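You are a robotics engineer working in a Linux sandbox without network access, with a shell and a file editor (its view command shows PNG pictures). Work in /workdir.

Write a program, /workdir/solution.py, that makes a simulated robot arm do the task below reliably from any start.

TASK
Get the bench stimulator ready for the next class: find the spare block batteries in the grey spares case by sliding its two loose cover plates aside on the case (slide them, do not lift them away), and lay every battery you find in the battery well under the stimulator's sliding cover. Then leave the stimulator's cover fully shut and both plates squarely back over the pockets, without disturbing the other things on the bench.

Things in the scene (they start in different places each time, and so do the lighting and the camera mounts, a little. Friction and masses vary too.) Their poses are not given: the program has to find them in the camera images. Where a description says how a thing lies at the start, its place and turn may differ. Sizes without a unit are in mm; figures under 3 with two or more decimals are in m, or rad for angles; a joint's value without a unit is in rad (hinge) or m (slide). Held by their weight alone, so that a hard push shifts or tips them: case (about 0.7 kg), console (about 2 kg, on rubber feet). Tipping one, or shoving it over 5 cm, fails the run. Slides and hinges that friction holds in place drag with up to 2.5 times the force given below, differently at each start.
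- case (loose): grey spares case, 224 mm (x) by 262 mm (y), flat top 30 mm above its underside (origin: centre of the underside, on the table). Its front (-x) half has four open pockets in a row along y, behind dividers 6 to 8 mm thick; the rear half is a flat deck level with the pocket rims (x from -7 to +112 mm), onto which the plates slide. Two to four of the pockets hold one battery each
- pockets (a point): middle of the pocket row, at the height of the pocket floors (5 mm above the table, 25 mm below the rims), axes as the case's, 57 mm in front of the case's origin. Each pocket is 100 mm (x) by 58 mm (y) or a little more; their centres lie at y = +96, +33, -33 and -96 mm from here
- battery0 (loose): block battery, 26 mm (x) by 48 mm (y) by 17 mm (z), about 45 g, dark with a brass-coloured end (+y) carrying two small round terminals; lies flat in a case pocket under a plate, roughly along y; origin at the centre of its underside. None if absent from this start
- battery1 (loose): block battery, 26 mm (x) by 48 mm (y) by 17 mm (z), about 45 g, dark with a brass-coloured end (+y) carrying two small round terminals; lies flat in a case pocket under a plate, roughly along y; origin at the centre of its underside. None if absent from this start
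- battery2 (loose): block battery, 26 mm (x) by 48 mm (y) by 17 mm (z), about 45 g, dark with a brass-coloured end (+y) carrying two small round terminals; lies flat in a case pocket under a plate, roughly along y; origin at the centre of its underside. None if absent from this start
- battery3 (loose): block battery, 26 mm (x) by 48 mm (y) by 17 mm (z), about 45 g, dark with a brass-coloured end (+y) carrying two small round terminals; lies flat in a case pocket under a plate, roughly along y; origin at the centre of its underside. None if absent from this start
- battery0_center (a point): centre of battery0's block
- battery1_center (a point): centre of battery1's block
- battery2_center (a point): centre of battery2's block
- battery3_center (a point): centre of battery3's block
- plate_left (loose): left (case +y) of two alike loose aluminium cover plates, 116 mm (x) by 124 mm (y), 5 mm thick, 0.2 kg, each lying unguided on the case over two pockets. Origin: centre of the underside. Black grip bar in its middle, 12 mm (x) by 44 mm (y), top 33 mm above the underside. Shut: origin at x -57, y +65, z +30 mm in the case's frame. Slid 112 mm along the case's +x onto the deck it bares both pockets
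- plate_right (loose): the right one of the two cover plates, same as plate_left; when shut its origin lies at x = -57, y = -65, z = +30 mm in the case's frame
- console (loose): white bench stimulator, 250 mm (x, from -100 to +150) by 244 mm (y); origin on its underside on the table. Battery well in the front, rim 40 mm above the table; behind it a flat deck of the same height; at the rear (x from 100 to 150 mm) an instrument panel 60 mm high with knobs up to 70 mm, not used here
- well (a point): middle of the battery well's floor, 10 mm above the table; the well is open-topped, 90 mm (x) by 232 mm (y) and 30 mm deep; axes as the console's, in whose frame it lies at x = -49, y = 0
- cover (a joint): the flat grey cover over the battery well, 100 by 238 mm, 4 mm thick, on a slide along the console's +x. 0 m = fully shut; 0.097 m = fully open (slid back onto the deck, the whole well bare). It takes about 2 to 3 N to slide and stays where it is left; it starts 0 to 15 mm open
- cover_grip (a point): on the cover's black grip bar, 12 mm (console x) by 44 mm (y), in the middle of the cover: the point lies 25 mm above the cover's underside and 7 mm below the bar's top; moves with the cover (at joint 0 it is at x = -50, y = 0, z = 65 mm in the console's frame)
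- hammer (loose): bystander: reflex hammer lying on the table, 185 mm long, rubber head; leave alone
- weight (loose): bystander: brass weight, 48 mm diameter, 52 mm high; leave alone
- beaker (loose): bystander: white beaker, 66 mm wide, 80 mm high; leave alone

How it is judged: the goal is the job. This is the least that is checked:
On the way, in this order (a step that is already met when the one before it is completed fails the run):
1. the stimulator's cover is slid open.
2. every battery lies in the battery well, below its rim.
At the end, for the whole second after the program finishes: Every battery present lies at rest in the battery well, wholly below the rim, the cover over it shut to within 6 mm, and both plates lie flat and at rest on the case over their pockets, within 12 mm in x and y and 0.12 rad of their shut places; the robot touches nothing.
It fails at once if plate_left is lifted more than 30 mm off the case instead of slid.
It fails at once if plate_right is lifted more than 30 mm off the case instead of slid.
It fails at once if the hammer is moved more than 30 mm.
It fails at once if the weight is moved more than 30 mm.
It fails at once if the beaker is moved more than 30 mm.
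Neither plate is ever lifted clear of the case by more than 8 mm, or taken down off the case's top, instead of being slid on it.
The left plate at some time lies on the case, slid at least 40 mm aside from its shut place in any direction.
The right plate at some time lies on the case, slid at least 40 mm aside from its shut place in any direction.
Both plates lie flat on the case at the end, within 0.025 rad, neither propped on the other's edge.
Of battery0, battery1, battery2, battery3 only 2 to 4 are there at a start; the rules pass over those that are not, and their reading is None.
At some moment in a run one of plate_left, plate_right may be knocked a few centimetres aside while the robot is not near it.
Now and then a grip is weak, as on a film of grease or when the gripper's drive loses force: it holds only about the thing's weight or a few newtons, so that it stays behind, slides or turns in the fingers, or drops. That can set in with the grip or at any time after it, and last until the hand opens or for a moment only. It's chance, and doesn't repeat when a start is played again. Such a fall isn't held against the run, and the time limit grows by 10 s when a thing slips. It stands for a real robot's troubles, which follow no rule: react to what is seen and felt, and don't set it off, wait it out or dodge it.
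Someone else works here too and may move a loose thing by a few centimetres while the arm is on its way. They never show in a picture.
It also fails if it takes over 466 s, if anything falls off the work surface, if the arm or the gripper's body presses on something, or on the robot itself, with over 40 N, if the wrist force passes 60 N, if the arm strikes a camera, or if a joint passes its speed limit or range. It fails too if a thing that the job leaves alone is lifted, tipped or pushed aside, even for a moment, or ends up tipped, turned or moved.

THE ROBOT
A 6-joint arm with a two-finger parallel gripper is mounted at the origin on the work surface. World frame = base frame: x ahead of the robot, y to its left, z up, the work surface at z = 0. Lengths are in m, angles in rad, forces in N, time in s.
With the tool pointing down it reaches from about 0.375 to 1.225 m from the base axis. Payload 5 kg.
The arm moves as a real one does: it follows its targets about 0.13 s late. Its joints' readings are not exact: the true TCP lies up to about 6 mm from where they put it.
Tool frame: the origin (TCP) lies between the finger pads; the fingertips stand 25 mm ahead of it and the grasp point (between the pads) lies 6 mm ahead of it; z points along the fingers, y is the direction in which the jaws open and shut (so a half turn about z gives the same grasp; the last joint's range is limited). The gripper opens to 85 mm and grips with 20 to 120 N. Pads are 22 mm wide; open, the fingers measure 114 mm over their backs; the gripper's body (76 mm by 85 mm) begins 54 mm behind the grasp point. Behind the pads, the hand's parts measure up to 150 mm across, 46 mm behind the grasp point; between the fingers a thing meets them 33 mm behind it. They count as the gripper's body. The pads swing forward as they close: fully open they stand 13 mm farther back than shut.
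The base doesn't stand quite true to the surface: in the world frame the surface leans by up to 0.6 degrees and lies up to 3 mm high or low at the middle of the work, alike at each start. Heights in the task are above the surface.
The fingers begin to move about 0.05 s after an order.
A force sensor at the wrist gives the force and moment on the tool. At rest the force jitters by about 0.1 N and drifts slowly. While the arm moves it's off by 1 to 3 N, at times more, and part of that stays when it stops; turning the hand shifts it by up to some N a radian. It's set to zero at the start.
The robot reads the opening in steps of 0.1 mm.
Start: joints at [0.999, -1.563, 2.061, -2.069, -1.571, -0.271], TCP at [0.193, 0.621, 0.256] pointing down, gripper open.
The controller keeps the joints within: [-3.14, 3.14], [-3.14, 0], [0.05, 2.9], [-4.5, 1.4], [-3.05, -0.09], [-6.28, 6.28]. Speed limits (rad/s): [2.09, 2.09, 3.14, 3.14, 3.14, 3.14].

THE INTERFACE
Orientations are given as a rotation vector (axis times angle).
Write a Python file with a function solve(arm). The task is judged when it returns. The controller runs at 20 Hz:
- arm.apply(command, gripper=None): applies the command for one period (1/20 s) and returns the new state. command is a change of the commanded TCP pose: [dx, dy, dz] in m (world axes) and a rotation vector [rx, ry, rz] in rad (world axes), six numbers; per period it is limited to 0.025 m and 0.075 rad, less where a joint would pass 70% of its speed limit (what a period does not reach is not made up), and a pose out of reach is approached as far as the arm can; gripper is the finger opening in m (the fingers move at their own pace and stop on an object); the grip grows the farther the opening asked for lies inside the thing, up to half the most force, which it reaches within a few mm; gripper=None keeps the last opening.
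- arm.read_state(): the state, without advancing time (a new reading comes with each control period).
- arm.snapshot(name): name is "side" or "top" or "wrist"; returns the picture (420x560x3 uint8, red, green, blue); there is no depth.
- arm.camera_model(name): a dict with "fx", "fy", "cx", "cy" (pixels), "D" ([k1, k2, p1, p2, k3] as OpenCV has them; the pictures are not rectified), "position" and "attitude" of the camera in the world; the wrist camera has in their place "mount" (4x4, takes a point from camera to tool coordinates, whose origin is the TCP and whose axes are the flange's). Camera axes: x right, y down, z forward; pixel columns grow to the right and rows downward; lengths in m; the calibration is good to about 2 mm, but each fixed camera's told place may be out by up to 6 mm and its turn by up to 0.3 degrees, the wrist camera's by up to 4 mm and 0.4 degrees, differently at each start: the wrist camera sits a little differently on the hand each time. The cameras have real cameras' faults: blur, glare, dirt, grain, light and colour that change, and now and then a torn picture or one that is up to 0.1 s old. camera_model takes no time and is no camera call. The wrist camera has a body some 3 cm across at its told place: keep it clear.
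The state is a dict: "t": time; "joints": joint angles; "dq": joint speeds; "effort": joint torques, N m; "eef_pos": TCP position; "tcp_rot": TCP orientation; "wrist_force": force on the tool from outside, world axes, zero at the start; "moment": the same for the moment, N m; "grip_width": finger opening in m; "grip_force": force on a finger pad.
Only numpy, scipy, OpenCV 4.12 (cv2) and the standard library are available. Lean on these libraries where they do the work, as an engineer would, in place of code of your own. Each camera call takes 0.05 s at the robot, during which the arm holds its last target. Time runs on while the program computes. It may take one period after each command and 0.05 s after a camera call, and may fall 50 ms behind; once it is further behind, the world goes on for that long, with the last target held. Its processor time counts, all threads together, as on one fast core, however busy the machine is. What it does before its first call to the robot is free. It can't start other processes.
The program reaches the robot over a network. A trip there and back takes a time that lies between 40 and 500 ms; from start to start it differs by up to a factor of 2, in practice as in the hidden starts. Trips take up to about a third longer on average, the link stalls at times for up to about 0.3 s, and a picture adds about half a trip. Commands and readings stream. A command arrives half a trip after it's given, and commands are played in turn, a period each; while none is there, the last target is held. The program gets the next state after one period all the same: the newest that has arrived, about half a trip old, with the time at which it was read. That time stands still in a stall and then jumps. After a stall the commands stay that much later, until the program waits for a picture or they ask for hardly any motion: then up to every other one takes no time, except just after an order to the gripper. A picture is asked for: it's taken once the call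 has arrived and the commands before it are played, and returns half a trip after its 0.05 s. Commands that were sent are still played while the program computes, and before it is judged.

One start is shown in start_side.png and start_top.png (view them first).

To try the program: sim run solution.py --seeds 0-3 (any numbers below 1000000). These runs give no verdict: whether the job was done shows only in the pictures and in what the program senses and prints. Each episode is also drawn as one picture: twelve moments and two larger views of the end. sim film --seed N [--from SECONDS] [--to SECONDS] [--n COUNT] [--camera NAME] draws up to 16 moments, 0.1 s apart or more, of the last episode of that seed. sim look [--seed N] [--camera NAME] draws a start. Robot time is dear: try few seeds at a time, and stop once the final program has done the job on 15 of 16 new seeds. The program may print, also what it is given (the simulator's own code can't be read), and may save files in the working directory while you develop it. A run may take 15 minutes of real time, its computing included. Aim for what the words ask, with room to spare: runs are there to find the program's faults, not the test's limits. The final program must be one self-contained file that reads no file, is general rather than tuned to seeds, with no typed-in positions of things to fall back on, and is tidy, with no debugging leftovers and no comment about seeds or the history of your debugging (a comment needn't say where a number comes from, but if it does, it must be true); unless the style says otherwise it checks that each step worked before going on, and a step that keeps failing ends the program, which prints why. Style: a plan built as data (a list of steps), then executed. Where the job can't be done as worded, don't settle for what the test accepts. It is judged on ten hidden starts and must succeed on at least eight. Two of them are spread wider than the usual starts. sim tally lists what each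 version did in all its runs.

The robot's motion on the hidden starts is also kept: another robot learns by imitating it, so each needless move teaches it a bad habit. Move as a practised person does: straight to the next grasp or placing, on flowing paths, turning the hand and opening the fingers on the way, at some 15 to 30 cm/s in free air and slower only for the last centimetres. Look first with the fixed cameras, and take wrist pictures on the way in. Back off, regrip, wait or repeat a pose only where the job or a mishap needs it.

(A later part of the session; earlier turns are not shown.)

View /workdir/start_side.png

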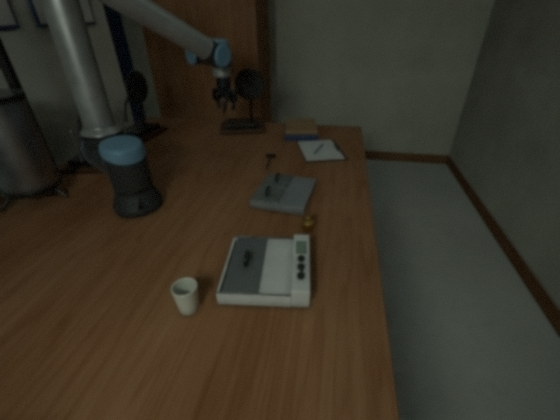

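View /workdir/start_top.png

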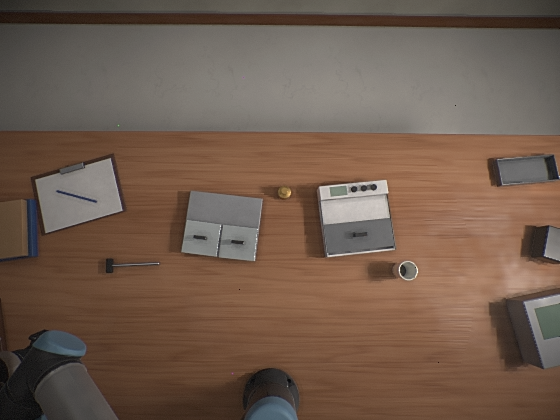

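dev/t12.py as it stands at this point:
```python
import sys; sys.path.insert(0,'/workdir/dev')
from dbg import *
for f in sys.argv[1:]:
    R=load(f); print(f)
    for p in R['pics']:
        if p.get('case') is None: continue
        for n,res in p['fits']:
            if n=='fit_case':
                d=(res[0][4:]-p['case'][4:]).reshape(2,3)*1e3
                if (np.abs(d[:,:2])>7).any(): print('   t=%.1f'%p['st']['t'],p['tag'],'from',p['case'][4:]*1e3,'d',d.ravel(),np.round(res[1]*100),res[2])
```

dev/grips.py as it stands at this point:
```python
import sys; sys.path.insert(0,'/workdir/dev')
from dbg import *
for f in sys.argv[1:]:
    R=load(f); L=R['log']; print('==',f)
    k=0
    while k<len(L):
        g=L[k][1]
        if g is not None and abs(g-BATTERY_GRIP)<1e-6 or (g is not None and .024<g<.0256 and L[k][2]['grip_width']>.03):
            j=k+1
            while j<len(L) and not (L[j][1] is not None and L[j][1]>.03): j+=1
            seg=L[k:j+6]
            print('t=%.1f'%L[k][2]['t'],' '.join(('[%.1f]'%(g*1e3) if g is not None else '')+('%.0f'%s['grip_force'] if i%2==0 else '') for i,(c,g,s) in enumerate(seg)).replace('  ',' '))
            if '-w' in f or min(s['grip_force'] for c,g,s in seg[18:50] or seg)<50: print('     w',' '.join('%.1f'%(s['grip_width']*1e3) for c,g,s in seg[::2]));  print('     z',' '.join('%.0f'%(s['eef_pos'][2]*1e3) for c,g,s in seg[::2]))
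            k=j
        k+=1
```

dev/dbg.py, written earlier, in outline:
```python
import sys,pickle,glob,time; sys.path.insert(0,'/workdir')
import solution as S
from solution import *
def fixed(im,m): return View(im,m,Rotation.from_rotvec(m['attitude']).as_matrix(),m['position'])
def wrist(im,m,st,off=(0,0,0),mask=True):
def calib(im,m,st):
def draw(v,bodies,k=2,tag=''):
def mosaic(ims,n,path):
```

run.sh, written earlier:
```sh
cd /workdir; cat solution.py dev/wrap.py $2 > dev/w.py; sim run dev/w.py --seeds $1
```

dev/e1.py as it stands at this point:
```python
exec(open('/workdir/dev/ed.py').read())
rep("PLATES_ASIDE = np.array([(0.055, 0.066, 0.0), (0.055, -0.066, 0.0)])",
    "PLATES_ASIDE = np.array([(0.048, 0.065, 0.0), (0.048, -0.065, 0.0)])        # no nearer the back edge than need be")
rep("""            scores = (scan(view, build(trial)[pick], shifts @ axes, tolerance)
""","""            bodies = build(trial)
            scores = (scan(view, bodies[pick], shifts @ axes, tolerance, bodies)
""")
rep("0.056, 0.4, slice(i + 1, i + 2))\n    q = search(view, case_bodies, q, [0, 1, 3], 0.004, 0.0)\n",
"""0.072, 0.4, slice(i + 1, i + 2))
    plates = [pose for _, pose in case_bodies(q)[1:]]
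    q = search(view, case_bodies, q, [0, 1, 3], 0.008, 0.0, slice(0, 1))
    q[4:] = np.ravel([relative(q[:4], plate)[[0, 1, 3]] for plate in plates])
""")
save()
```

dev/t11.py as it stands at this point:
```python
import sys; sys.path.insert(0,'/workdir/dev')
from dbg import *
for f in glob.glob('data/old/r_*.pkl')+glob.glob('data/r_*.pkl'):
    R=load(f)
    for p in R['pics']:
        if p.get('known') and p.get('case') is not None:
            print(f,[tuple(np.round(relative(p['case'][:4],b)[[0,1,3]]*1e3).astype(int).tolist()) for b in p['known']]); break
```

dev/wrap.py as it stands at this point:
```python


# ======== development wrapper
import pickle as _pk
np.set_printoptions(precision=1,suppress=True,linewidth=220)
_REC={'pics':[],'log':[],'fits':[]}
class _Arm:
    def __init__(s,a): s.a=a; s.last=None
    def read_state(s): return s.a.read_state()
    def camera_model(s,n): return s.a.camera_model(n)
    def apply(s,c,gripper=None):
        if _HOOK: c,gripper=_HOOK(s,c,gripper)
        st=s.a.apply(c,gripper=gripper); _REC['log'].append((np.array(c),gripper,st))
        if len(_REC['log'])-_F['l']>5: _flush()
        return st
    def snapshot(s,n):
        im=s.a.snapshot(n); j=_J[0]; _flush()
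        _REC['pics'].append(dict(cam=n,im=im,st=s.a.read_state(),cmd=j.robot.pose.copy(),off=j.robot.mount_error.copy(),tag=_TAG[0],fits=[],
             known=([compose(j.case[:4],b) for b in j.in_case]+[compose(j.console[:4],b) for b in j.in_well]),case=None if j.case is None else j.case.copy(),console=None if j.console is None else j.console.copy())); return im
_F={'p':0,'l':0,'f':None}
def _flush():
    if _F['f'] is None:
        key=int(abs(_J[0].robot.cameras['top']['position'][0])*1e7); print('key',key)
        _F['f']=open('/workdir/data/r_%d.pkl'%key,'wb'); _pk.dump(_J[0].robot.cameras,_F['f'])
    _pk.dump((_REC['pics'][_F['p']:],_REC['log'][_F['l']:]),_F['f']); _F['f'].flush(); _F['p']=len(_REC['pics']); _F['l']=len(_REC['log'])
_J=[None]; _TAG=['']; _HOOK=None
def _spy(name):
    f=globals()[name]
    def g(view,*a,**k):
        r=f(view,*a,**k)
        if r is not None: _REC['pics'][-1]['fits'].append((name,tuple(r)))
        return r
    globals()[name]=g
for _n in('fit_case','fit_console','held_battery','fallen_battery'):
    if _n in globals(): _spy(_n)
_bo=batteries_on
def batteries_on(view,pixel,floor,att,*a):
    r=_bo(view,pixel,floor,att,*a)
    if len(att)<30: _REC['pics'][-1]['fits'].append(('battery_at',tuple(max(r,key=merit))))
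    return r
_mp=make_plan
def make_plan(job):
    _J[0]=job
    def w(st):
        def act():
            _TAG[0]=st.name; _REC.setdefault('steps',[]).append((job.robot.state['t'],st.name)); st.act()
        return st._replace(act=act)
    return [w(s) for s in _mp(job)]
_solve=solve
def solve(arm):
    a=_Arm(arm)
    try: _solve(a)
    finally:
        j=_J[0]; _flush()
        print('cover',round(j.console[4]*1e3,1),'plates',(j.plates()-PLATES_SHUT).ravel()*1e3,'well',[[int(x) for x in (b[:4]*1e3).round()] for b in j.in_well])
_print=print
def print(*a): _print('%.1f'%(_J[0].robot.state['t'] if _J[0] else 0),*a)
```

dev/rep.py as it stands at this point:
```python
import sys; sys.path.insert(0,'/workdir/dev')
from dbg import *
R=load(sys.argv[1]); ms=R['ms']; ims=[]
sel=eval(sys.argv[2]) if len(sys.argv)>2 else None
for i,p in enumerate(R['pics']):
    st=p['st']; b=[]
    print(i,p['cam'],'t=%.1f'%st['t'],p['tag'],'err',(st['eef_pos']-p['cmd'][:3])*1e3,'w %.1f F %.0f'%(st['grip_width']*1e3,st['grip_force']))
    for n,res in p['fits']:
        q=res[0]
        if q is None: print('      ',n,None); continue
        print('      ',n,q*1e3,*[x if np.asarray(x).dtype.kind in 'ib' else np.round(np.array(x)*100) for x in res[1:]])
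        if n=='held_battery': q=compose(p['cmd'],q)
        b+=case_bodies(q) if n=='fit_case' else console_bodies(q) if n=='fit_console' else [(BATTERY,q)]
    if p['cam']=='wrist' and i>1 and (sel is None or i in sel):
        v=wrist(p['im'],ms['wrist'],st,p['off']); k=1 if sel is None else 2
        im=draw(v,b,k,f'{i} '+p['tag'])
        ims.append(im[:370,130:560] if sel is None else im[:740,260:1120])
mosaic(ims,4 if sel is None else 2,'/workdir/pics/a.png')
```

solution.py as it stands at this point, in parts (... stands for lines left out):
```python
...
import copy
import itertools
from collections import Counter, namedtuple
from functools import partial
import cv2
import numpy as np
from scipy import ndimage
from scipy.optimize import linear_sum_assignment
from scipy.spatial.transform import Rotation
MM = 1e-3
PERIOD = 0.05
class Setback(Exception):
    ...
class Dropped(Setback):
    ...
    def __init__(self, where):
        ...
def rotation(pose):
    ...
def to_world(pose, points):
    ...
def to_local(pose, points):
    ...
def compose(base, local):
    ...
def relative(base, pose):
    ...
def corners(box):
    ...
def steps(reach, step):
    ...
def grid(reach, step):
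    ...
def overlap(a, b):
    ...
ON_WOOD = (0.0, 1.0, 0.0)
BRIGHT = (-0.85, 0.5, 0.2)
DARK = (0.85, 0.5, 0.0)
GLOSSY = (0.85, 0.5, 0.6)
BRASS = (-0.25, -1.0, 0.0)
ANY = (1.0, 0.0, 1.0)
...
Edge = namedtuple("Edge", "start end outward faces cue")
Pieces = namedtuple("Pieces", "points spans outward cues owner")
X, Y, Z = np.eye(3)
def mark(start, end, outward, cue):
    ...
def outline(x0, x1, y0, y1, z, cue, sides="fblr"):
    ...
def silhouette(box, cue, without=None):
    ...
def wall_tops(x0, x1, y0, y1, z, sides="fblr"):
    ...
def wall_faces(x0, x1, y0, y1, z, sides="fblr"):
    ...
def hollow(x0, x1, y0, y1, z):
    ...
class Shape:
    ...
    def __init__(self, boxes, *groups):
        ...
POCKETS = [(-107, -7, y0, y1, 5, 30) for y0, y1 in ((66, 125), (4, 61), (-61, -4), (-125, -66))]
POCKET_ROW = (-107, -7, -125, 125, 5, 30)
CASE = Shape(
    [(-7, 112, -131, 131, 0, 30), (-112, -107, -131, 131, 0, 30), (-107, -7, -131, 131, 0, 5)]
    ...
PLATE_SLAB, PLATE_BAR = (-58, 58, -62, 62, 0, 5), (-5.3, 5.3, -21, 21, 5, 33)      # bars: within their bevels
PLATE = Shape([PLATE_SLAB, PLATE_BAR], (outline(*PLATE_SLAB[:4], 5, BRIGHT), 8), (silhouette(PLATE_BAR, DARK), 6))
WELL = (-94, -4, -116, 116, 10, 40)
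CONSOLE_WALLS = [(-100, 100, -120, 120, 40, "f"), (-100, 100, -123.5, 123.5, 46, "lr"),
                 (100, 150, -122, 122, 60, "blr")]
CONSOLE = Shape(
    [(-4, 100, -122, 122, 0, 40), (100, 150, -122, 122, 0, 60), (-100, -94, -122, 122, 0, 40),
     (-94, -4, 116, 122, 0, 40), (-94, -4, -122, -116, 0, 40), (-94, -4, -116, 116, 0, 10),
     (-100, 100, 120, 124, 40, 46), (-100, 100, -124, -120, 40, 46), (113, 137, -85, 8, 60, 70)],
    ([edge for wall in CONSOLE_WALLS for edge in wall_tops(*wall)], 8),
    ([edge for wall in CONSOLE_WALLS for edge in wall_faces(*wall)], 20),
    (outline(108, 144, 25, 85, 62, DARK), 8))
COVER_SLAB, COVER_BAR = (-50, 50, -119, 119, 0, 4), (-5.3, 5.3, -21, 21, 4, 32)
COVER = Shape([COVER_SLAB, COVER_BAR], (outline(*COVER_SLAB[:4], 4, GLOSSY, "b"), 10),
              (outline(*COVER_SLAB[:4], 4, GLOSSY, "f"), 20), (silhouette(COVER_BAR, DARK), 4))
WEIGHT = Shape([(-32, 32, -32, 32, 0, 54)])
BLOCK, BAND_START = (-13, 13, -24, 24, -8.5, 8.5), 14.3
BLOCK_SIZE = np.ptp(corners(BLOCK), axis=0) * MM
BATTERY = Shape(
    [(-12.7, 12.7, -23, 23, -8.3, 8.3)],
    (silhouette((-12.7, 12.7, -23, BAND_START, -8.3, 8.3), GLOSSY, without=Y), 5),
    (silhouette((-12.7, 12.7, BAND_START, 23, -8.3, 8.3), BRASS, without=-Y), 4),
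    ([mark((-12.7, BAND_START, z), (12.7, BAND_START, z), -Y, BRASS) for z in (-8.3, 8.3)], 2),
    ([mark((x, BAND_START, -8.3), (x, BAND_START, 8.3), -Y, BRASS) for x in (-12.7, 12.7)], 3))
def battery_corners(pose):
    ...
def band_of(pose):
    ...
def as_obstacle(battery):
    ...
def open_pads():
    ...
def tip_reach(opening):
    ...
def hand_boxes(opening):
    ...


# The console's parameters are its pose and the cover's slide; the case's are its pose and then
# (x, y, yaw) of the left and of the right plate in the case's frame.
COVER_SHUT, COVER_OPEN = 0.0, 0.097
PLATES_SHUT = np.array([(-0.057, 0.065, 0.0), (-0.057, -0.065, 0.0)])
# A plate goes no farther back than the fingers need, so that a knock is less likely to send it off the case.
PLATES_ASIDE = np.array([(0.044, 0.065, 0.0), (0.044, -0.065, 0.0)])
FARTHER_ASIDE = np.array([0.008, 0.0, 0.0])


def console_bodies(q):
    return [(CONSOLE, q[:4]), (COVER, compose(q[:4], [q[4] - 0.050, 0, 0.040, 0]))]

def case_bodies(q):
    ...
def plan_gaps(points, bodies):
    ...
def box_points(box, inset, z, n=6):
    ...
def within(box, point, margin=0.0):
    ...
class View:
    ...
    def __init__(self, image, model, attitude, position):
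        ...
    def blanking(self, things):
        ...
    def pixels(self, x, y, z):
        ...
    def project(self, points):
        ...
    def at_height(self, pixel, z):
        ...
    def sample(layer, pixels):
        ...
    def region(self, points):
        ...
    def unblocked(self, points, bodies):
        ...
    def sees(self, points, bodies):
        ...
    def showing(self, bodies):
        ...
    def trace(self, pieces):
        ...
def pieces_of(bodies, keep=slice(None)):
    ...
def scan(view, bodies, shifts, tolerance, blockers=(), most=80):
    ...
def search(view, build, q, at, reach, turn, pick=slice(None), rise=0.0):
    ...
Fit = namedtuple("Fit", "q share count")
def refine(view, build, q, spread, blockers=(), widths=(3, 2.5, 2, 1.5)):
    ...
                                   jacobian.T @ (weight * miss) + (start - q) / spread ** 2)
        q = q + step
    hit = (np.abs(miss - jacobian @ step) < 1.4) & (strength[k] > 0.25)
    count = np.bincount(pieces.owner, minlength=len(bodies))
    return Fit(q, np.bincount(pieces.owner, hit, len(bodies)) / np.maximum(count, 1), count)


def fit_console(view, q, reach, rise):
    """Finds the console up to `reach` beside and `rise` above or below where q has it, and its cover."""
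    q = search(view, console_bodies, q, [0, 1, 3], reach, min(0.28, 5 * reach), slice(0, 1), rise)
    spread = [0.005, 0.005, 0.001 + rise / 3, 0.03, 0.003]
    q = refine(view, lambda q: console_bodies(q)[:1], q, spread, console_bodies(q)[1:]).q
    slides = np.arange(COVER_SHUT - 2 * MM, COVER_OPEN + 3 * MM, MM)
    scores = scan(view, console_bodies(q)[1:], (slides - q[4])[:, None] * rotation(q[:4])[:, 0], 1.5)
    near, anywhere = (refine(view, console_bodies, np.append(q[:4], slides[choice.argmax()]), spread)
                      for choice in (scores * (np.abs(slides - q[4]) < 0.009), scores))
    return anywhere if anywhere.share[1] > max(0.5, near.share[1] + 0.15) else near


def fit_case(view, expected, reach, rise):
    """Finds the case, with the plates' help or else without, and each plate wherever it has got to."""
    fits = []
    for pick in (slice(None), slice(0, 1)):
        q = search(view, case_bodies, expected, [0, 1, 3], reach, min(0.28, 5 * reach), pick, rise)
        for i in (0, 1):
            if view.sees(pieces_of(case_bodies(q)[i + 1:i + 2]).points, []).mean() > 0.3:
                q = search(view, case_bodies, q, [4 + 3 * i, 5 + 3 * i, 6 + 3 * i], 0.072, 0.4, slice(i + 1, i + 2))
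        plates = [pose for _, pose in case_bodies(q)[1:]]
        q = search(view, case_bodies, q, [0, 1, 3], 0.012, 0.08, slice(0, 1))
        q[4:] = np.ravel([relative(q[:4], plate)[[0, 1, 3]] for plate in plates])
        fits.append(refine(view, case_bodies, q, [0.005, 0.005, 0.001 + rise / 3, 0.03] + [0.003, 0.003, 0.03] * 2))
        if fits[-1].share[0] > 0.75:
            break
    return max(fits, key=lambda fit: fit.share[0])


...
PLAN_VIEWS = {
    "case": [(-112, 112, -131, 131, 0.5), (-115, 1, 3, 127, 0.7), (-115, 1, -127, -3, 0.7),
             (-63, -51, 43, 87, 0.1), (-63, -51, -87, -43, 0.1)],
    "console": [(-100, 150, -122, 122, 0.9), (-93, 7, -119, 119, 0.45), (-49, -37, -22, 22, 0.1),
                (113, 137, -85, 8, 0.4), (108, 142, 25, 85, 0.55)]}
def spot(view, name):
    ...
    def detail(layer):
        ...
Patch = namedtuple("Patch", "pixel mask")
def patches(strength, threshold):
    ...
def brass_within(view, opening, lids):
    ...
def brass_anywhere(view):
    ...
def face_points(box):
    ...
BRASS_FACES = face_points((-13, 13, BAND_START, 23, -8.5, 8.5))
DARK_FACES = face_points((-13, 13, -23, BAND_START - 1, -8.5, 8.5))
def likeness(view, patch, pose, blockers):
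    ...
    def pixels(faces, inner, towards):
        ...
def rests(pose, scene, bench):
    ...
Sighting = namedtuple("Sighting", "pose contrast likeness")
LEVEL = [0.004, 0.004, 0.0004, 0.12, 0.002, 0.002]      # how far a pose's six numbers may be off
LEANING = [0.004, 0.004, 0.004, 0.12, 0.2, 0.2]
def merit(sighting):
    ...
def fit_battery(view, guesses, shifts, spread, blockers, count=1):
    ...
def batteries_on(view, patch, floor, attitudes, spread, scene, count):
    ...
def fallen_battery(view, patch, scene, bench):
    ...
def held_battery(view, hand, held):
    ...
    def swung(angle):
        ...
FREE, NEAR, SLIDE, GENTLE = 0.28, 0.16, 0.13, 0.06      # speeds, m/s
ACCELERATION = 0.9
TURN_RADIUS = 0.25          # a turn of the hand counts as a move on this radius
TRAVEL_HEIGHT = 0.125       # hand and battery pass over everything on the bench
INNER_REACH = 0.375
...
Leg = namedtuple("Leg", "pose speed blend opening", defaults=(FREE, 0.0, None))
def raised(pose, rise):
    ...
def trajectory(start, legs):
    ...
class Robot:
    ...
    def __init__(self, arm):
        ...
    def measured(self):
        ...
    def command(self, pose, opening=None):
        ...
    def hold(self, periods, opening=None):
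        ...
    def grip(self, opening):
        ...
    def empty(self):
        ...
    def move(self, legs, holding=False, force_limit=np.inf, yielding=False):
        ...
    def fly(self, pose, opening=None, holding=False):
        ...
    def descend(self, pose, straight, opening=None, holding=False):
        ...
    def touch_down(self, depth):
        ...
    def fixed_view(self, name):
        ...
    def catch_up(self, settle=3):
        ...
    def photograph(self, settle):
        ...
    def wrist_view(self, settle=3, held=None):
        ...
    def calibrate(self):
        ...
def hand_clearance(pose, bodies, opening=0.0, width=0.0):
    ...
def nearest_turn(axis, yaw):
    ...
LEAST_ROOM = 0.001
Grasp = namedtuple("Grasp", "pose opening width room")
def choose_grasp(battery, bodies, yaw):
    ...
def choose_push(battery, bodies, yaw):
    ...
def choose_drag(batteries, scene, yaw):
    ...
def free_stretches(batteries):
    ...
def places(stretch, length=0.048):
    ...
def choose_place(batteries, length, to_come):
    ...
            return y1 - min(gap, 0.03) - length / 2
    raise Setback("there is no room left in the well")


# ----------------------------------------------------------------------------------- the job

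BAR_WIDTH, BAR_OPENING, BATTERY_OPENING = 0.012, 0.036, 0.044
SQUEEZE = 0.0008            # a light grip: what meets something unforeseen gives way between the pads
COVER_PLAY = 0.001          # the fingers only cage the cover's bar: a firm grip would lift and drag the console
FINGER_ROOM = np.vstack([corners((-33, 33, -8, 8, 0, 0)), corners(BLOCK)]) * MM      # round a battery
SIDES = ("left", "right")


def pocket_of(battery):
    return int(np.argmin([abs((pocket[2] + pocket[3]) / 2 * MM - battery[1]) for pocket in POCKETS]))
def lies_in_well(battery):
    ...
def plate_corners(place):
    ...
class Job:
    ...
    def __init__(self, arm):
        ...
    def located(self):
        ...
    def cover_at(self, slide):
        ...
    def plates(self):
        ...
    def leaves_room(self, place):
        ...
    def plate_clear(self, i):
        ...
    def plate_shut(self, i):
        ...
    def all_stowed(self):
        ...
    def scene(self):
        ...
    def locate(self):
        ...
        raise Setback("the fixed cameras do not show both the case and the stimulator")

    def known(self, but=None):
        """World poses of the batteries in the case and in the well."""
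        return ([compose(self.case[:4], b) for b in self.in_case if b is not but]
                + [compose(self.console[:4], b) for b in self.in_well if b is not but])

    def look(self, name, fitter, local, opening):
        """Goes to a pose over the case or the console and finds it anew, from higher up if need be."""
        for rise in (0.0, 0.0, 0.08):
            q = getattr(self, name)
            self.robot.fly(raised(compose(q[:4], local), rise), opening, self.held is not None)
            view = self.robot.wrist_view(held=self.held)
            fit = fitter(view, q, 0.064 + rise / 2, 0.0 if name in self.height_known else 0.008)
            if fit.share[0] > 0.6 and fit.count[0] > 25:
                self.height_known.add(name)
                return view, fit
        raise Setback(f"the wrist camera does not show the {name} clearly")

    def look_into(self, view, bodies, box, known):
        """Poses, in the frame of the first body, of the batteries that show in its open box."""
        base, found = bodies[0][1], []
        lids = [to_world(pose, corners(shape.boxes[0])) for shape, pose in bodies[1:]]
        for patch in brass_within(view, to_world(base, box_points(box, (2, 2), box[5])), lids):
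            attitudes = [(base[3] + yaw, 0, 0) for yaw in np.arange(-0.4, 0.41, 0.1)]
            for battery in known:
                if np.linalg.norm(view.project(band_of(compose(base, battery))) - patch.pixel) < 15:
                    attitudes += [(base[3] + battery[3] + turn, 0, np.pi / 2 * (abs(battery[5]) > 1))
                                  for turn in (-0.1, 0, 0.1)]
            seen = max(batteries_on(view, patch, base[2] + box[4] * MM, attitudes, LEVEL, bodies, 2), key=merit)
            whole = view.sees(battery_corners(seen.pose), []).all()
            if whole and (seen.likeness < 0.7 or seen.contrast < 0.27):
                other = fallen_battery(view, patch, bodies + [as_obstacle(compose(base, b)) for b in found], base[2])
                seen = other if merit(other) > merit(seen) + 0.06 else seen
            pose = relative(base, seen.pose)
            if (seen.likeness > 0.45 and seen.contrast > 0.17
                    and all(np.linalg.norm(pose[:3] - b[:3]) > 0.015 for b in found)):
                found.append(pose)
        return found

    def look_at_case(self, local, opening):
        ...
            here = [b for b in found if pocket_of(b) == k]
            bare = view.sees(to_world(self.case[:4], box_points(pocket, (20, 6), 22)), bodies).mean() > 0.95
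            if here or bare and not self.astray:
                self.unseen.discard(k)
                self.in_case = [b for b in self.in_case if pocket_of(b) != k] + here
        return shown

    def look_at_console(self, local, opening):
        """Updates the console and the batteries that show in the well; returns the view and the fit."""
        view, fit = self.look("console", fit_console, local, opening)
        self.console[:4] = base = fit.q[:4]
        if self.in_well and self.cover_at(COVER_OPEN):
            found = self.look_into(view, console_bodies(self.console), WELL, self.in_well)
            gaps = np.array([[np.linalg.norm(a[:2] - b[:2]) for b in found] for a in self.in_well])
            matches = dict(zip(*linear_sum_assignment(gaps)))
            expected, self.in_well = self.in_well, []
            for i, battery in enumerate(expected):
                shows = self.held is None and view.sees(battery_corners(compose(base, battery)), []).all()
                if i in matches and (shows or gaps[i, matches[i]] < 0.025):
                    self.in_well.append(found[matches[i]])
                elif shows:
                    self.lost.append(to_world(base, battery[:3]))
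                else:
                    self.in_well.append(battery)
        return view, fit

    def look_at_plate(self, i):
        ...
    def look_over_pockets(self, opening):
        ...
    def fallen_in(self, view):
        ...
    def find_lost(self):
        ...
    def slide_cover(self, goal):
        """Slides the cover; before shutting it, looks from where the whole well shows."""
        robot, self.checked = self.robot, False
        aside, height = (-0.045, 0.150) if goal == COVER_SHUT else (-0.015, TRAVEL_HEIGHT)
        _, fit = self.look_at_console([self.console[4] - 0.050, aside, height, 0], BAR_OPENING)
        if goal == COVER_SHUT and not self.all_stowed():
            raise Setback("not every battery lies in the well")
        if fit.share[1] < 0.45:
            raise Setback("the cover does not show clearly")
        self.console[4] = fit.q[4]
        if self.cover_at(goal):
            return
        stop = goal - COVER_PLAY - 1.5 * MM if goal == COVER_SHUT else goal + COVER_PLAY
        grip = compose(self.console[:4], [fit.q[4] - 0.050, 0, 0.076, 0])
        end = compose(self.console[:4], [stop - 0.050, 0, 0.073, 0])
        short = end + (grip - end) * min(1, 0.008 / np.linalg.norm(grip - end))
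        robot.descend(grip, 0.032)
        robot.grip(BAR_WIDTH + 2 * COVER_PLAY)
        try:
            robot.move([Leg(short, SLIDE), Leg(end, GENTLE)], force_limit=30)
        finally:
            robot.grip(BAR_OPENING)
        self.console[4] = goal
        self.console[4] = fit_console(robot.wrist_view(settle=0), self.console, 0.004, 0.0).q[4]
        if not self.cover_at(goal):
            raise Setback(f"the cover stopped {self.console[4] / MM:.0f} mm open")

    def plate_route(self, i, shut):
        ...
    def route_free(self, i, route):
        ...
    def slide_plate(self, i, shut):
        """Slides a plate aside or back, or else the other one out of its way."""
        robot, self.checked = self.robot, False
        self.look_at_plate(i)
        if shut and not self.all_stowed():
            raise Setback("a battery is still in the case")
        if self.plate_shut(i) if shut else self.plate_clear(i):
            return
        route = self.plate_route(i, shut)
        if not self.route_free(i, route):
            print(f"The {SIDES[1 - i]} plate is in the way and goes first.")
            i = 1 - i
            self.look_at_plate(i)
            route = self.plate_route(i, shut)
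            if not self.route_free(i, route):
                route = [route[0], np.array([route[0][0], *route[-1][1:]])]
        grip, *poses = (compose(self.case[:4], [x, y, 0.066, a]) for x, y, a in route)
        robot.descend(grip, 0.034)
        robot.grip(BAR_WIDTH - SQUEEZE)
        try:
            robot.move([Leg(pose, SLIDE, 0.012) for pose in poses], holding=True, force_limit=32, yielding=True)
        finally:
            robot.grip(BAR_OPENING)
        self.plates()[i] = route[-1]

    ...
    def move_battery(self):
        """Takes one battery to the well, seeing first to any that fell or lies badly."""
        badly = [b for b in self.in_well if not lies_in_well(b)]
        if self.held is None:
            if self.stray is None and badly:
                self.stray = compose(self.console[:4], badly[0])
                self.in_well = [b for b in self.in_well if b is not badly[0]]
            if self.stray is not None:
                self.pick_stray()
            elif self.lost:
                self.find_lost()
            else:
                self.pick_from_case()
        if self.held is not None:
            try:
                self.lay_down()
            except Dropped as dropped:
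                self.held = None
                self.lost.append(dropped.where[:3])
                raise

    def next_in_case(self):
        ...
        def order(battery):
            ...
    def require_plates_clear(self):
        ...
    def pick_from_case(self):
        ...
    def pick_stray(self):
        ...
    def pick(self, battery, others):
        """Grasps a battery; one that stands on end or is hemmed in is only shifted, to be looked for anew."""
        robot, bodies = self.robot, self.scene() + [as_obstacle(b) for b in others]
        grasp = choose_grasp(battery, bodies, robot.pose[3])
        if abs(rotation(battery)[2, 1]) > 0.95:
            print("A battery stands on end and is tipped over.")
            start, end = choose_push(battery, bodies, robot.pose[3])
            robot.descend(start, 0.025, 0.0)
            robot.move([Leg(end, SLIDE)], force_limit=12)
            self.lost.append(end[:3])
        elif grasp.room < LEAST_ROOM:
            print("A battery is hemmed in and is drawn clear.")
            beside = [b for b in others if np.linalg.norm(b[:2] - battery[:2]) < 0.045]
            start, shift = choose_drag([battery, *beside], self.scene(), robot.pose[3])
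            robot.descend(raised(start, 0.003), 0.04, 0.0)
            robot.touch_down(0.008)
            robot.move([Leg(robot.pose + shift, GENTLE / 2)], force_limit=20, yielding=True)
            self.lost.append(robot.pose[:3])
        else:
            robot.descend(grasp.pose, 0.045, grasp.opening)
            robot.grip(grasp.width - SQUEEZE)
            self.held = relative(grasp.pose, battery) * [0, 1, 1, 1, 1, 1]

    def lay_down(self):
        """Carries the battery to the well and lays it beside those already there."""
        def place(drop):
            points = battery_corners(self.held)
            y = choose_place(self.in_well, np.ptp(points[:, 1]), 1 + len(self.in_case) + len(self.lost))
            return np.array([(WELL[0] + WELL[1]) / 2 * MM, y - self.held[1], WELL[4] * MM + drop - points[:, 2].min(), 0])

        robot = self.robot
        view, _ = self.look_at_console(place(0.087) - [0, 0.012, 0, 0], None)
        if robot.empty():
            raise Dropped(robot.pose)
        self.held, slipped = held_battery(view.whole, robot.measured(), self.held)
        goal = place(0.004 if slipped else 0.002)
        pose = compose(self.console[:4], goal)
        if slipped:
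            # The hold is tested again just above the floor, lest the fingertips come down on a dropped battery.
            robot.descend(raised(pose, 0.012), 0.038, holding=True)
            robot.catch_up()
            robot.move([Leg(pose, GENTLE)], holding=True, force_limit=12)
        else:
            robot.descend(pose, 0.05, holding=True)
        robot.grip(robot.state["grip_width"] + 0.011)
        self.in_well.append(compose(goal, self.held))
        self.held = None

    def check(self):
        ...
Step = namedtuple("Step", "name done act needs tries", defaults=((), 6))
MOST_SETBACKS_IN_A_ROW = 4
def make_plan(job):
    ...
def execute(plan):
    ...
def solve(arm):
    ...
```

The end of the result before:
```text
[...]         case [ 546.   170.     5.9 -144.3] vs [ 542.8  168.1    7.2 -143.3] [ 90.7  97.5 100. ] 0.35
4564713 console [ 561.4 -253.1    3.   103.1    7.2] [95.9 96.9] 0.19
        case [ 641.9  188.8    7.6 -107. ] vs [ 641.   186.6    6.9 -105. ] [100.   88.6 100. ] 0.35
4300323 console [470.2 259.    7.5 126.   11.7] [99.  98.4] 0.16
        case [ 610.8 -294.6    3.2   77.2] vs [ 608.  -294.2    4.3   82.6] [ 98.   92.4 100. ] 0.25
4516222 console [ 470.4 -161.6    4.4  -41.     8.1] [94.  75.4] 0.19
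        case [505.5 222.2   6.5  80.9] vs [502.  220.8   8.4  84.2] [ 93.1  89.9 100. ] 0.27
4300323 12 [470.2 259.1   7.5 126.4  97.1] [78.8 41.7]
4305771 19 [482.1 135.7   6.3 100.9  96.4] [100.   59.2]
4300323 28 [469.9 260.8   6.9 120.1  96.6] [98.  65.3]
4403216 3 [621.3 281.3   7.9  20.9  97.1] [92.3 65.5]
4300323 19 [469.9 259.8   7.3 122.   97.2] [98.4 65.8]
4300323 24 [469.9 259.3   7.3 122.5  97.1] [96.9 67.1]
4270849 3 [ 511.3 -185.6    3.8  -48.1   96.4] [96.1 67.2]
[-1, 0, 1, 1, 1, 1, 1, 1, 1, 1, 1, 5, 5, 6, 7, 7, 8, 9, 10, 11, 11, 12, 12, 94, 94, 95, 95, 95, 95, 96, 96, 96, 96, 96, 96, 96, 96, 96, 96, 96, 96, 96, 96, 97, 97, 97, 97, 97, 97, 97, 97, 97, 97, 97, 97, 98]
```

```bash
cd /workdir && cat > dev/e7.py <<'E'
exec(open('/workdir/dev/ed.py').read())
between("    def look(self","    def look_into(",'''    def look(self, name, fitter, local, opening, shares=(0.6,)):
        """Goes to a pose over the case or the console and finds it anew, from higher up if need be."""
        q = getattr(self, name)
        for rise in (0.0, 0.0, 0.08):
            self.robot.fly(raised(compose(q[:4], local), rise), opening, self.held is not None)
            view = self.robot.wrist_view(held=self.held)
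            fit = fitter(view, q, 0.064 + rise / 2, 0.0 if name in self.height_known else 0.008)
            if (fit.share[:len(shares)] > shares).all() and fit.count[0] > 25:
                self.height_known.add(name)
                return view, fit
        raise Setback(f"the wrist camera does not show the {name} clearly")

''')
rep('''    def look_at_console(self, local, opening):
        """Updates the console and the batteries that show in the well; returns the view and the fit."""
        view, fit = self.look("console", fit_console, local, opening)
        self.console[:4] = base = fit.q[:4]
''','''    def look_at_console(self, local, opening, cover=False):
        """Updates the console, its cover if asked, and the batteries that show in the well; returns the view."""
        view, fit = self.look("console", fit_console, local, opening, (0.6, 0.45) if cover else (0.6,))
        base = fit.q[:4]
        self.console = fit.q if cover else np.append(base, self.console[4])
''')
rep("""                    self.in_well.append(battery)
        return view, fit""","""                    self.in_well.append(battery)
        return view""")
rep("view, _ = self.look_at_console(","view = self.look_at_console(")
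rep("""        _, fit = self.look_at_console([self.console[4] - 0.050, aside, height, 0], BAR_OPENING)
""","""        self.look_at_console([self.console[4] - 0.050, aside, height, 0], BAR_OPENING, cover=True)
""")
rep("""        if fit.share[1] < 0.45:
            raise Setback("the cover does not show clearly")
        self.console[4] = fit.q[4]
""","")
rep("[fit.q[4] - 0.050, 0, 0.076, 0]","[self.console[4] - 0.050, 0, 0.076, 0]")
save()
E
python3 dev/e7.py; bash dev/run.sh 17,21,22,23
```

```text
seed 17: ran (57.72 s, 2.38 s of it while the program computed)
  peaks (forces smoothed over 0.04 s; joint_speed as a share of its limit): {'wrist_N': 7.7, 'joint_speed': 0.37}; upsets: ['plate_right knocked at 40.1 s']
  printed:
    0.0 key 4576833
    56.1 Done: 2 batteries in the well, the cover and both plates shut.
    56.1 cover 1.0 plates [-0.9  1.   0.4 -0.4  0.6  2.3] well [[-50, 62, 18, 8], [-49, -16, 18, 23]]
seed 21: ran (86.82 s, 3.42 s of it while the program computed)
  peaks (forces smoothed over 0.04 s; joint_speed as a share of its limit): {'wrist_N': 7.99, 'joint_speed': 0.37}; upsets: ['plate_left knocked at 40.5 s']
  printed:
    0.0 key 4515110
    85.1 Done: 4 batteries in the well, the cover and both plates shut.
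    85.1 cover 1.0 plates [-1.5 -0.2  9.  -0.6 -0.2  6. ] well [[-50, 81, 18, 55], [-50, 25, 18, -3], [-50, -31, 18, 54], [-49, -88, 18, 74]]
seed 22: ran (58.58 s, 2.52 s of it while the program computed)
  peaks (forces smoothed over 0.04 s; joint_speed as a share of its limit): {'wrist_N': 8.45, 'joint_speed': 0.25}
  printed:
    0.0 key 4241777
    56.9 Done: 2 batteries in the well, the cover and both plates shut.
    56.9 cover -2.5 plates [-0.8  0.6  6.1 -0.3  0.3  4.6] well [[-51, 60, 18, 6], [-50, -17, 18, -5]]
seed 23: ran (70.93 s, 4.62 s of it while the program computed)
  peaks (forces smoothed over 0.04 s; joint_speed as a share of its limit): {'wrist_N': 7.99, 'joint_speed': 0.39}; upsets: ['console was moved 27 mm at 4.1 s', 'plate_right knocked at 37.3 s']
  printed:
    0.0 key 4424102
    69.2 Done: 3 batteries in the well, the cover and both plates shut.
    69.2 cover -0.1 plates [-0.7  0.9 -2.  -0.   0.3 -0.4] well [[-49, 69, 18, 0], [-49, -2, 18, 47], [-50, -72, 18, 64]]
seed 17 drawn, picture: /workdir/pics/film_29_17.png
seed 21 drawn, picture: /workdir/pics/film_29_21.png
seed 22 drawn, picture: /workdir/pics/film_29_22.png
seed 23 drawn, picture: /workdir/pics/film_29_23.png
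4 run
```

```bash
cd /workdir && python3 dev/t12.py data/r_4576833.pkl data/r_4515110.pkl data/r_4424102.pkl; python3 dev/rep.py 4241777 | grep -A1 -E "shut the cover"; python3 dev/grips.py data/r_4576833.pkl data/r_4515110.pkl data/r_4424102.pkl data/r_4241777.pkl data/r_4403216.pkl data/r_4532411.pkl data/r_4520399.pkl | grep -v "^     " | cut -c1-200
```

View /workdir/pics/film_29_21.png

```text
data/r_4576833.pkl
   t=51.8 slide the right plate back from [-57.   65.    0.   42.7 -65.9  -6.7] d [  0.6   1.1  -4.6 -56.7   5.  -23. ] [94. 86. 89.] [130  43  85]
data/r_4515110.pkl
   t=45.8 lay the batteries in the well from [ 45.6  66.3   8.1  43.3 -64.4  -5.6] d [ 41.7  -8.2 -42.    0.2  -1.6 -18.4] [ 91.  93. 100.] [184  88  36]
data/r_4424102.pkl
   t=63.8 slide the right plate back from [-57.   65.    0.   42.1 -64.5  -4.7] d [  0.6   0.6  -0.3 -32.  -60.8  46.4] [96. 81. 98.] [127  47  49]
11 wrist t=40.3 shut the cover err [-0.  0. -0.] w 36.0 F 0
       fit_console [558.2 192.4   6.1  97.8  96.2] [93. 65.] [109  72]
--
12 wrist t=44.0 shut the cover err [ 0. -0.  0.] w 36.0 F 0
       fit_console [563.8 192.2   5.9 104.4  -2.5] [100.  29.] [22 58]
== data/r_4576833.pkl
Traceback (most recent call last):
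  File "/workdir/dev/grips.py", line 8, in <module>
    if g is not None and abs(g-BATTERY_GRIP)<1e-6 or (g is not None and .024<g<.0256 and L[k][2]['grip_width']>.03):
                               ^^^^^^^^^^^^
NameError: name 'BATTERY_GRIP' is not defined
```

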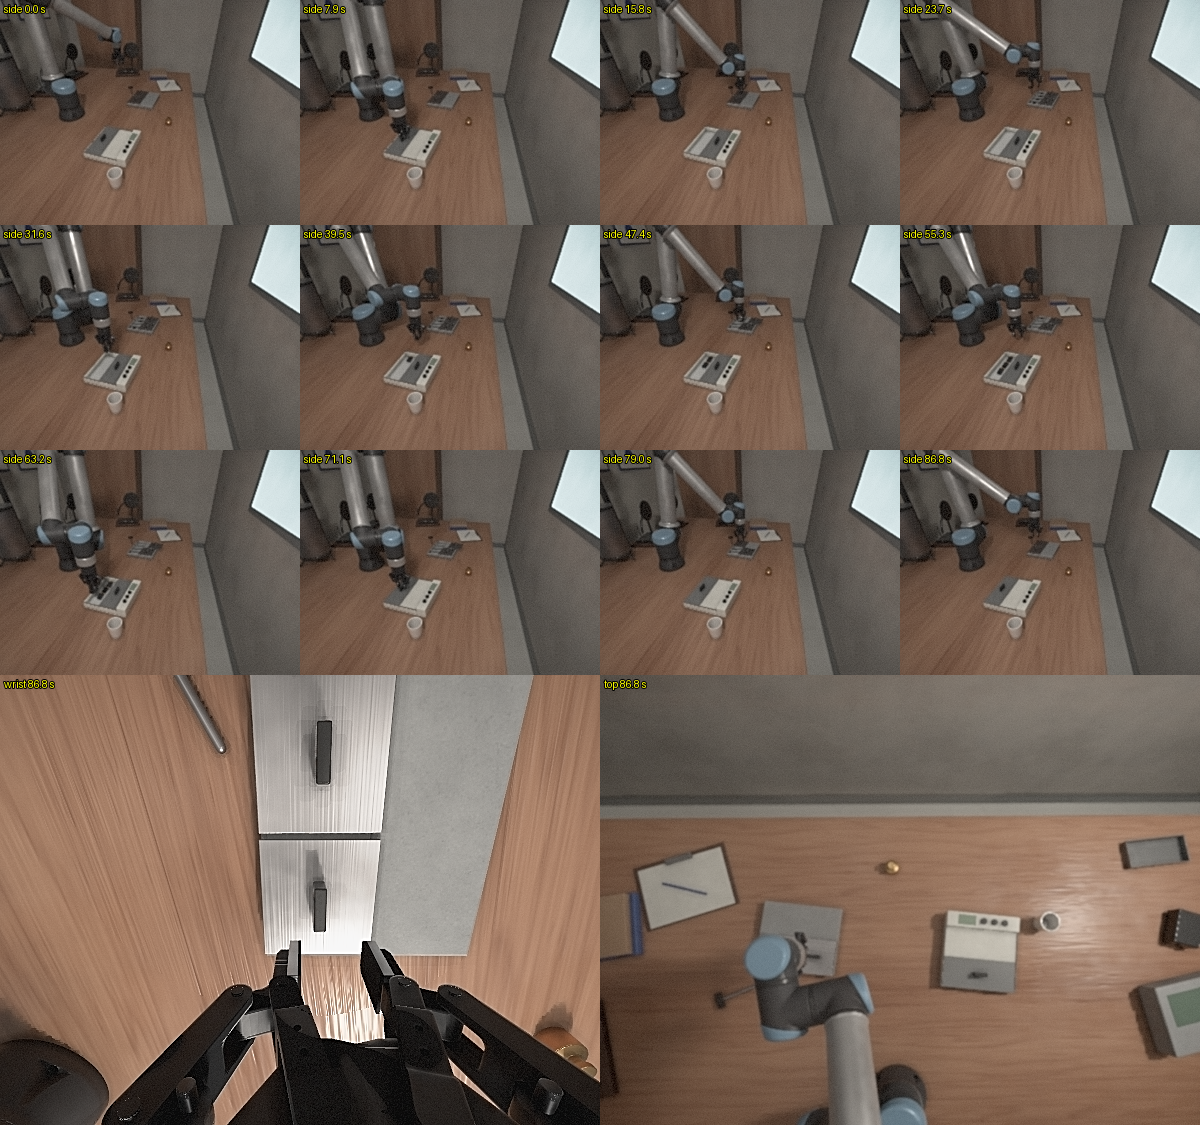

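```bash
cd /workdir && cat > dev/e8.py <<'E'
exec(open('/workdir/dev/ed.py').read())
between("def fit_console(","def fit_case(",'''def fit_cover(view, q, spread):
    """Finds the cover near where q has it, unless it plainly shows elsewhere on its slide."""
    slides = np.arange(COVER_SHUT - 2 * MM, COVER_OPEN + 3 * MM, MM)
    scores = scan(view, console_bodies(q)[1:], (slides - q[4])[:, None] * rotation(q[:4])[:, 0], 1.5)
    near, anywhere = (refine(view, console_bodies, np.append(q[:4], slides[choice.argmax()]), [*spread, 0.003])
                      for choice in (scores * (np.abs(slides - q[4]) < 0.009), scores))
    return anywhere if anywhere.share[1] > max(0.5, near.share[1] + 0.15) else near


def fit_console(view, q, reach, rise):
    """Finds the console up to `reach` beside and `rise` above or below where q has it, and its cover."""
    spread = [0.005, 0.005, 0.001 + rise / 3, 0.03]
    q = search(view, console_bodies, q, [0, 1, 3], reach, 0.28, slice(0, 1), rise)
    q[:4] = refine(view, lambda pose: [(CONSOLE, pose)], q[:4], spread, console_bodies(q)[1:]).q
    return fit_cover(view, q, spread)


''')
rep("reach, min(0.28, 5 * reach), pick, rise)","reach, 0.28, pick, rise)")
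rep("fit_console(robot.wrist_view(settle=0), self.console, 0.004, 0.0).q[4]","fit_cover(robot.wrist_view(settle=0), self.console, [0.0002, 0.002, 0.0002, 0.002]).q[4]")
rep("[(0.044, 0.065, 0.0), (0.044, -0.065, 0.0)]","[(0.044, 0.064, 0.0), (0.044, -0.064, 0.0)]")
save()
E
python3 dev/e8.py; sed -i 's/g is not None and abs(g-BATTERY_GRIP)<1e-6 or //' dev/grips.py; sed -i "s/for _n in('fit_case','fit_console',/for _n in('fit_case','fit_console','fit_cover',/" dev/wrap.py; sed -i "s/if n=='fit_console' else/if n in('fit_console','fit_cover') else/" dev/rep.py; OMP_NUM_THREADS=1 python3 - <<'E'
import sys; sys.path.insert(0,'/workdir/dev')
from dbg import *
for f in [f for f in glob.glob('data/r_*.pkl')+glob.glob('data/old/r_*.pkl') if not any(k in f for k in ('4392581','4207229','4296242'))]:
    R=load(f); o=[]
    for i,p in enumerate(R['pics']):
        if p['cam']!='wrist' or p['cmd'][2]>.1 or 'cover' not in p['tag']: continue
        v=wrist(p['im'],R['ms']['wrist'],p['st'],p['off'])
        r=fit_cover(v,p['console'].copy(),[.0002,.002,.0002,.002]); q=p['console'].copy(); q[4]=.097-q[4]; r2=fit_cover(v,q,[.0002,.002,.0002,.002])
        o.append('%.1f (%d) wrongprior %.1f'%(r.q[4]*1e3,r.share[1]*100,r2.q[4]*1e3))
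    print(f[-11:-4],' | '.join(o))
E
python3 dev/grips.py data/r_4576833.pkl data/r_4515110.pkl data/r_4424102.pkl data/r_4241777.pkl data/r_4403216.pkl data/r_4532411.pkl data/r_4520399.pkl | grep -v "^     " | cut -c1-200
```

```text
4241777 96.4 (57) wrongprior 3.3 | 0.5 (71) wrongprior 0.5
4270849 96.3 (68) wrongprior 96.3
4403216 96.7 (65) wrongprior 96.7 | 0.7 (81) wrongprior 0.7
4564713 96.0 (96) wrongprior 96.0
4532411 96.6 (91) wrongprior 96.5 | -0.3 (96) wrongprior -0.3
4508236 96.8 (77) wrongprior 96.7
4539531 95.9 (94) wrongprior 95.9 | -0.2 (91) wrongprior -0.2
4520399 95.5 (94) wrongprior 95.5 | 0.0 (89) wrongprior 0.0
4424102 95.7 (84) wrongprior 95.7 | -0.5 (72) wrongprior -0.5
4515110 96.0 (91) wrongprior 96.0 | -0.7 (77) wrongprior -0.7
4576833 96.3 (80) wrongprior 96.3 | -0.8 (75) wrongprior -0.8
4305771 96.4 (75) wrongprior 96.4 | 0.1 (76) wrongprior 0.1
4164695 94.3 (98) wrongprior 94.3
4266261 96.5 (96) wrongprior 96.5 | -0.6 (94) wrongprior -0.6
4564713 96.0 (96) wrongprior 96.0
4300323 96.5 (77) wrongprior 96.5 | -0.1 (87) wrongprior -0.1
4516222 94.5 (82) wrongprior 3.8
== data/r_4576833.pkl
t=24.8 [25.2]0 0 0 0 0 0 17 17 17 17 17 17 17 17 17 17 17 17 17 17 17 17 17 17 17 17 17 17 17 17 17 17 17 17 17 17 17 [36.5] 17 17 17
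t=33.6 [25.2]0 0 0 0 0 17 17 17 17 17 17 17 17 17 17 17 17 17 17 17 17 17 17 17 17 17 17 17 17 17 17 17 17 17 17 17 17 17 17 17 17 17 [36.5] 17 17 17
== data/r_4515110.pkl
t=27.2 [25.2]0 0 0 0 0 0 15 18 18 18 18 18 18 18 18 18 18 18 18 18 18 18 18 18 18 18 18 18 18 18 18 18 18 18 18 18 18 18 18 18 18 18 [36.6] 18 18 18
t=36.9 [25.2]0 0 0 0 0 0 0 13 17 16 16 16 16 16 16 16 16 16 16 16 16 16 16 16 16 16 16 16 16 16 16 16 16 16 16 16 16 16 16 16 16 [36.5]16 16 16 
t=47.3 [25.2]0 0 0 0 0 0 0 19 19 19 19 19 19 19 19 19 19 19 19 19 19 19 19 19 19 19 19 19 19 19 19 19 19 19 19 19 19 19 19 19 19 19 19 19 19 19 19 19 [36.6] 19 19 19
t=58.9 [25.2]0 0 0 0 0 0 7 20 20 20 20 20 20 20 20 20 20 20 20 20 20 20 20 20 20 20 20 20 20 20 20 20 20 20 20 20 20 20 20 20 20 20 20 20 20 20 20 20 20 20 20 20 [36.6]20 20 20 
== data/r_4424102.pkl
t=26.1 [25.2]0 0 0 0 0 16 16 16 16 16 16 16 16 16 16 16 16 16 16 16 16 16 16 16 16 16 16 16 16 16 16 16 16 16 16 16 [36.5]16 16 16 
t=34.9 [25.2]0 0 0 0 0 0 25 25 25 25 25 25 25 25 25 25 25 25 25 25 25 25 25 25 25 25 20 20 20 20 20 20 20 20 20 20 20 20 20 20 20 [36.6]20 20 20 
t=44.9 [25.2]0 0 0 0 0 23 23 23 23 23 23 23 23 23 23 23 23 23 23 23 23 23 23 23 23 23 23 23 23 23 23 23 23 23 23 23 23 23 23 23 23 23 23 23 23 23 [36.6] 23 23 23
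== data/r_4241777.pkl
t=24.0 [25.2]0 0 0 0 0 0 0 17 17 17 17 17 17 17 17 17 17 17 17 17 17 17 17 17 17 17 17 17 17 17 17 17 17 17 17 17 17 17 17 17 17 [36.5]17 17 17 
t=33.8 [25.2]0 0 0 0 0 0 0 17 17 17 17 17 17 17 17 17 17 17 17 17 17 17 17 17 17 17 17 17 17 17 17 17 17 17 17 17 [36.5]17 17 17 
== data/r_4403216.pkl
t=25.7 [25.2]0 0 0 0 0 0 0 17 16 16 16 16 16 16 16 16 16 16 16 16 16 16 16 16 16 16 16 16 16 16 16 16 16 16 16 16 16 16 16 16 16 [36.5] 16 16 16
t=35.3 [25.2]0 0 0 0 0 0 20 20 20 20 20 20 20 20 20 20 20 20 20 20 20 20 20 20 20 20 20 20 20 20 20 20 20 20 20 [36.6] 20 20 20
t=44.3 [25.2]0 0 0 0 0 0 0 17 17 17 17 17 17 17 17 17 17 17 17 17 17 17 17 17 17 17 17 17 17 17 17 17 17 17 17 [36.5] 17 17 17
t=53.4 [25.2]0 0 0 0 0 0 0 18 18 18 18 18 18 18 18 18 18 18 18 18 18 18 18 18 18 18 18 18 18 18 18 18 18 18 18 18 18 18 [36.6] 18 18 18
== data/r_4532411.pkl
t=25.4 [25.2]0 0 0 0 0 0 15 17 17 17 17 17 17 17 17 17 17 17 17 17 17 17 17 17 17 17 17 17 17 17 17 17 17 17 17 17 17 17 17 17 17 17 17 17 17 17 17 17 17 17 17 [36.5]17 17 17 
t=36.7 [25.2]0 0 0 0 0 0 17 17 17 17 17 17 17 17 17 17 17 17 17 17 17 17 17 17 17 17 17 17 17 17 17 17 17 17 17 17 17 17 17 17 17 17 17 17 17 [36.5] 17 17 17
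t=53.5 [25.2]0 0 0 0 0 0 17 17 17 17 17 17 17 17 17 17 17 17 17 17 17 17 17 17 17 17 17 17 17 17 17 17 17 17 17 17 17 17 17 17 17 17 17 17 17 17 17 17 17 [36.5]17 17 17 
t=64.5 [25.2]0 0 0 0 0 0 17 17 17 17 17 17 17 17 17 17 17 17 17 17 17 17 17 17 17 17 17 17 17 17 17 17 17 17 17 17 17 17 17 17 17 17 17 [36.5] 17 17 17
== data/r_4520399.pkl
t=26.1 [25.2]0 0 0 0 0 0 0 17 17 17 17 17 17 17 17 17 17 17 17 17 17 17 17 17 17 17 17 17 17 17 17 17 17 17 17 17 17 17 17 17 17 17 17 17 17 17 17 17 [36.5] 17 17 17
t=37.2 [25.2]0 0 0 0 0 0 0 0 17 17 17 17 17 17 17 17 17 17 17 17 17 17 17 17 17 17 17 17 17 17 17 17 17 17 17 17 17 17 17 17 17 17 [36.5] 17 17 17
t=47.8 [25.2]0 0 0 0 0 0 0 17 17 17 17 17 17 17 17 17 17 17 17 17 17 17 17 17 17 17 17 17 17 17 17 17 17 17 17 17 17 17 17 17 17 17 [36.5]17 17 17 
t=58.7 [25.2]0 0 0 0 0 0 0 1 17 17 17 17 17 17 17 17 17 17 17 17 17 17 17 17 17 17 17 17 17 17 17 17 17 17 17 17 17 17 17 17 17 17 17 17 17 [36.5] 17 17 17
```

```bash
cd /workdir && cat > dev/e9.py <<'E'
exec(open('/workdir/dev/ed.py').read())
rep("SQUEEZE = 0.0008            # a light grip: what meets something unforeseen gives way between the pads\n",
    "BATTERY_GRIP = 0.012\nLIGHT_SQUEEZE = 0.0008      # what meets something unforeseen gives way between the pads\n")
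rep("robot.grip(BAR_WIDTH - SQUEEZE)","robot.grip(BAR_WIDTH - LIGHT_SQUEEZE)")
rep("robot.grip(grasp.width - SQUEEZE)","robot.grip(BATTERY_GRIP)")
rep("""            view = self.robot.wrist_view(held=self.held)
""","""            if self.held is not None:
                self.ease_grip()
            view = self.robot.wrist_view(held=self.held)
""")
rep('''    def lay_down(self):
''','''    def ease_grip(self):
        """Over the well, lightens the grip for setting down; the picture then shows if the battery still sits."""
        width = BLOCK_SIZE[np.abs(BLOCK_SIZE - self.robot.state["grip_width"]).argmin()]
        self.robot.hold(1, width - LIGHT_SQUEEZE)

    def lay_down(self):
''')
rep("""        if robot.empty():
            raise Dropped(robot.pose)""","""        if robot.state["grip_force"] < 0.5:
            raise Dropped(robot.pose)""")
between("        self.console[4] = goal\n        self.console[4] = fit_cover","        if not self.cover_at(goal):",'''        fit = fit_cover(robot.wrist_view(settle=0), np.append(self.console[:4], goal), [0.0002, 0.002, 0.0002, 0.002])
        if fit.share[1] < 0.45:
            raise Setback("the cover does not show clearly")
        self.console[4] = fit.q[4]
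''')
save()
E
python3 dev/e9.py; bash dev/run.sh 24-27
```

```text
seed 24: ran (63.49 s, 3.91 s of it while the program computed)
  peaks (forces smoothed over 0.04 s; joint_speed as a share of its limit): {'wrist_N': 9.72, 'joint_speed': 0.26}; upsets: ['console was moved 35 mm at 3.4 s', 'plate_left knocked at 29.8 s']
  printed:
    0.0 key 4416858
    61.7 Done: 2 batteries in the well, the cover and both plates shut.
    61.7 cover -0.2 plates [-1.1 -0.8 10.2 -1.7 -0.   3. ] well [[-50, 62, 18, -27], [-50, -15, 18, -23]]
seed 25: ran (77.81 s, 4.01 s of it while the program computed)
  peaks (forces smoothed over 0.04 s; joint_speed as a share of its limit): {'wrist_N': 10.7, 'joint_speed': 0.36}
  printed:
    0.0 key 4272203
    76.1 Done: 4 batteries in the well, the cover and both plates shut.
    76.1 cover -0.2 plates [-0.7 -0.   6.7 -0.3  0.1  4.9] well [[-51, 83, 18, -10], [-50, 26, 18, 26], [-51, -31, 18, 14], [-50, -86, 18, 44]]
seed 26: ran (76.06 s, 4.62 s of it while the program computed)
  peaks (forces smoothed over 0.04 s; joint_speed as a share of its limit): {'wrist_N': 10.91, 'joint_speed': 0.33}; upsets: ['plate_left knocked at 54.6 s']
  printed:
    0.0 key 4561944
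    74.4 Done: 4 batteries in the well, the cover and both plates shut.
    74.4 cover -0.9 plates [-1.   0.9  3.3 -0.1  1.  -6.3] well [[-50, 82, 18, -32], [-50, 24, 18, 15], [-50, -32, 18, -24], [-50, -87, 18, 37]]
seed 27: ran (76.08 s, 3.73 s of it while the program computed)
  peaks (forces smoothed over 0.04 s; joint_speed as a share of its limit): {'wrist_N': 11.58, 'joint_speed': 0.32}; upsets: ['console was moved 32 mm at 3.1 s']
  printed:
    0.0 key 4306010
    74.4 Done: 4 batteries in the well, the cover and both plates shut.
    74.4 cover 0.4 plates [-0.3  0.7  4.4 -0.   1.1  5. ] well [[-50, 84, 18, 108], [-50, 27, 18, -5], [-50, -29, 18, 9], [-50, -84, 18, 10]]
seed 24 drawn, picture: /workdir/pics/film_33_24.png
seed 25 drawn, picture: /workdir/pics/film_33_25.png
seed 26 drawn, picture: /workdir/pics/film_33_26.png
seed 27 drawn, picture: /workdir/pics/film_33_27.png
4 run
```

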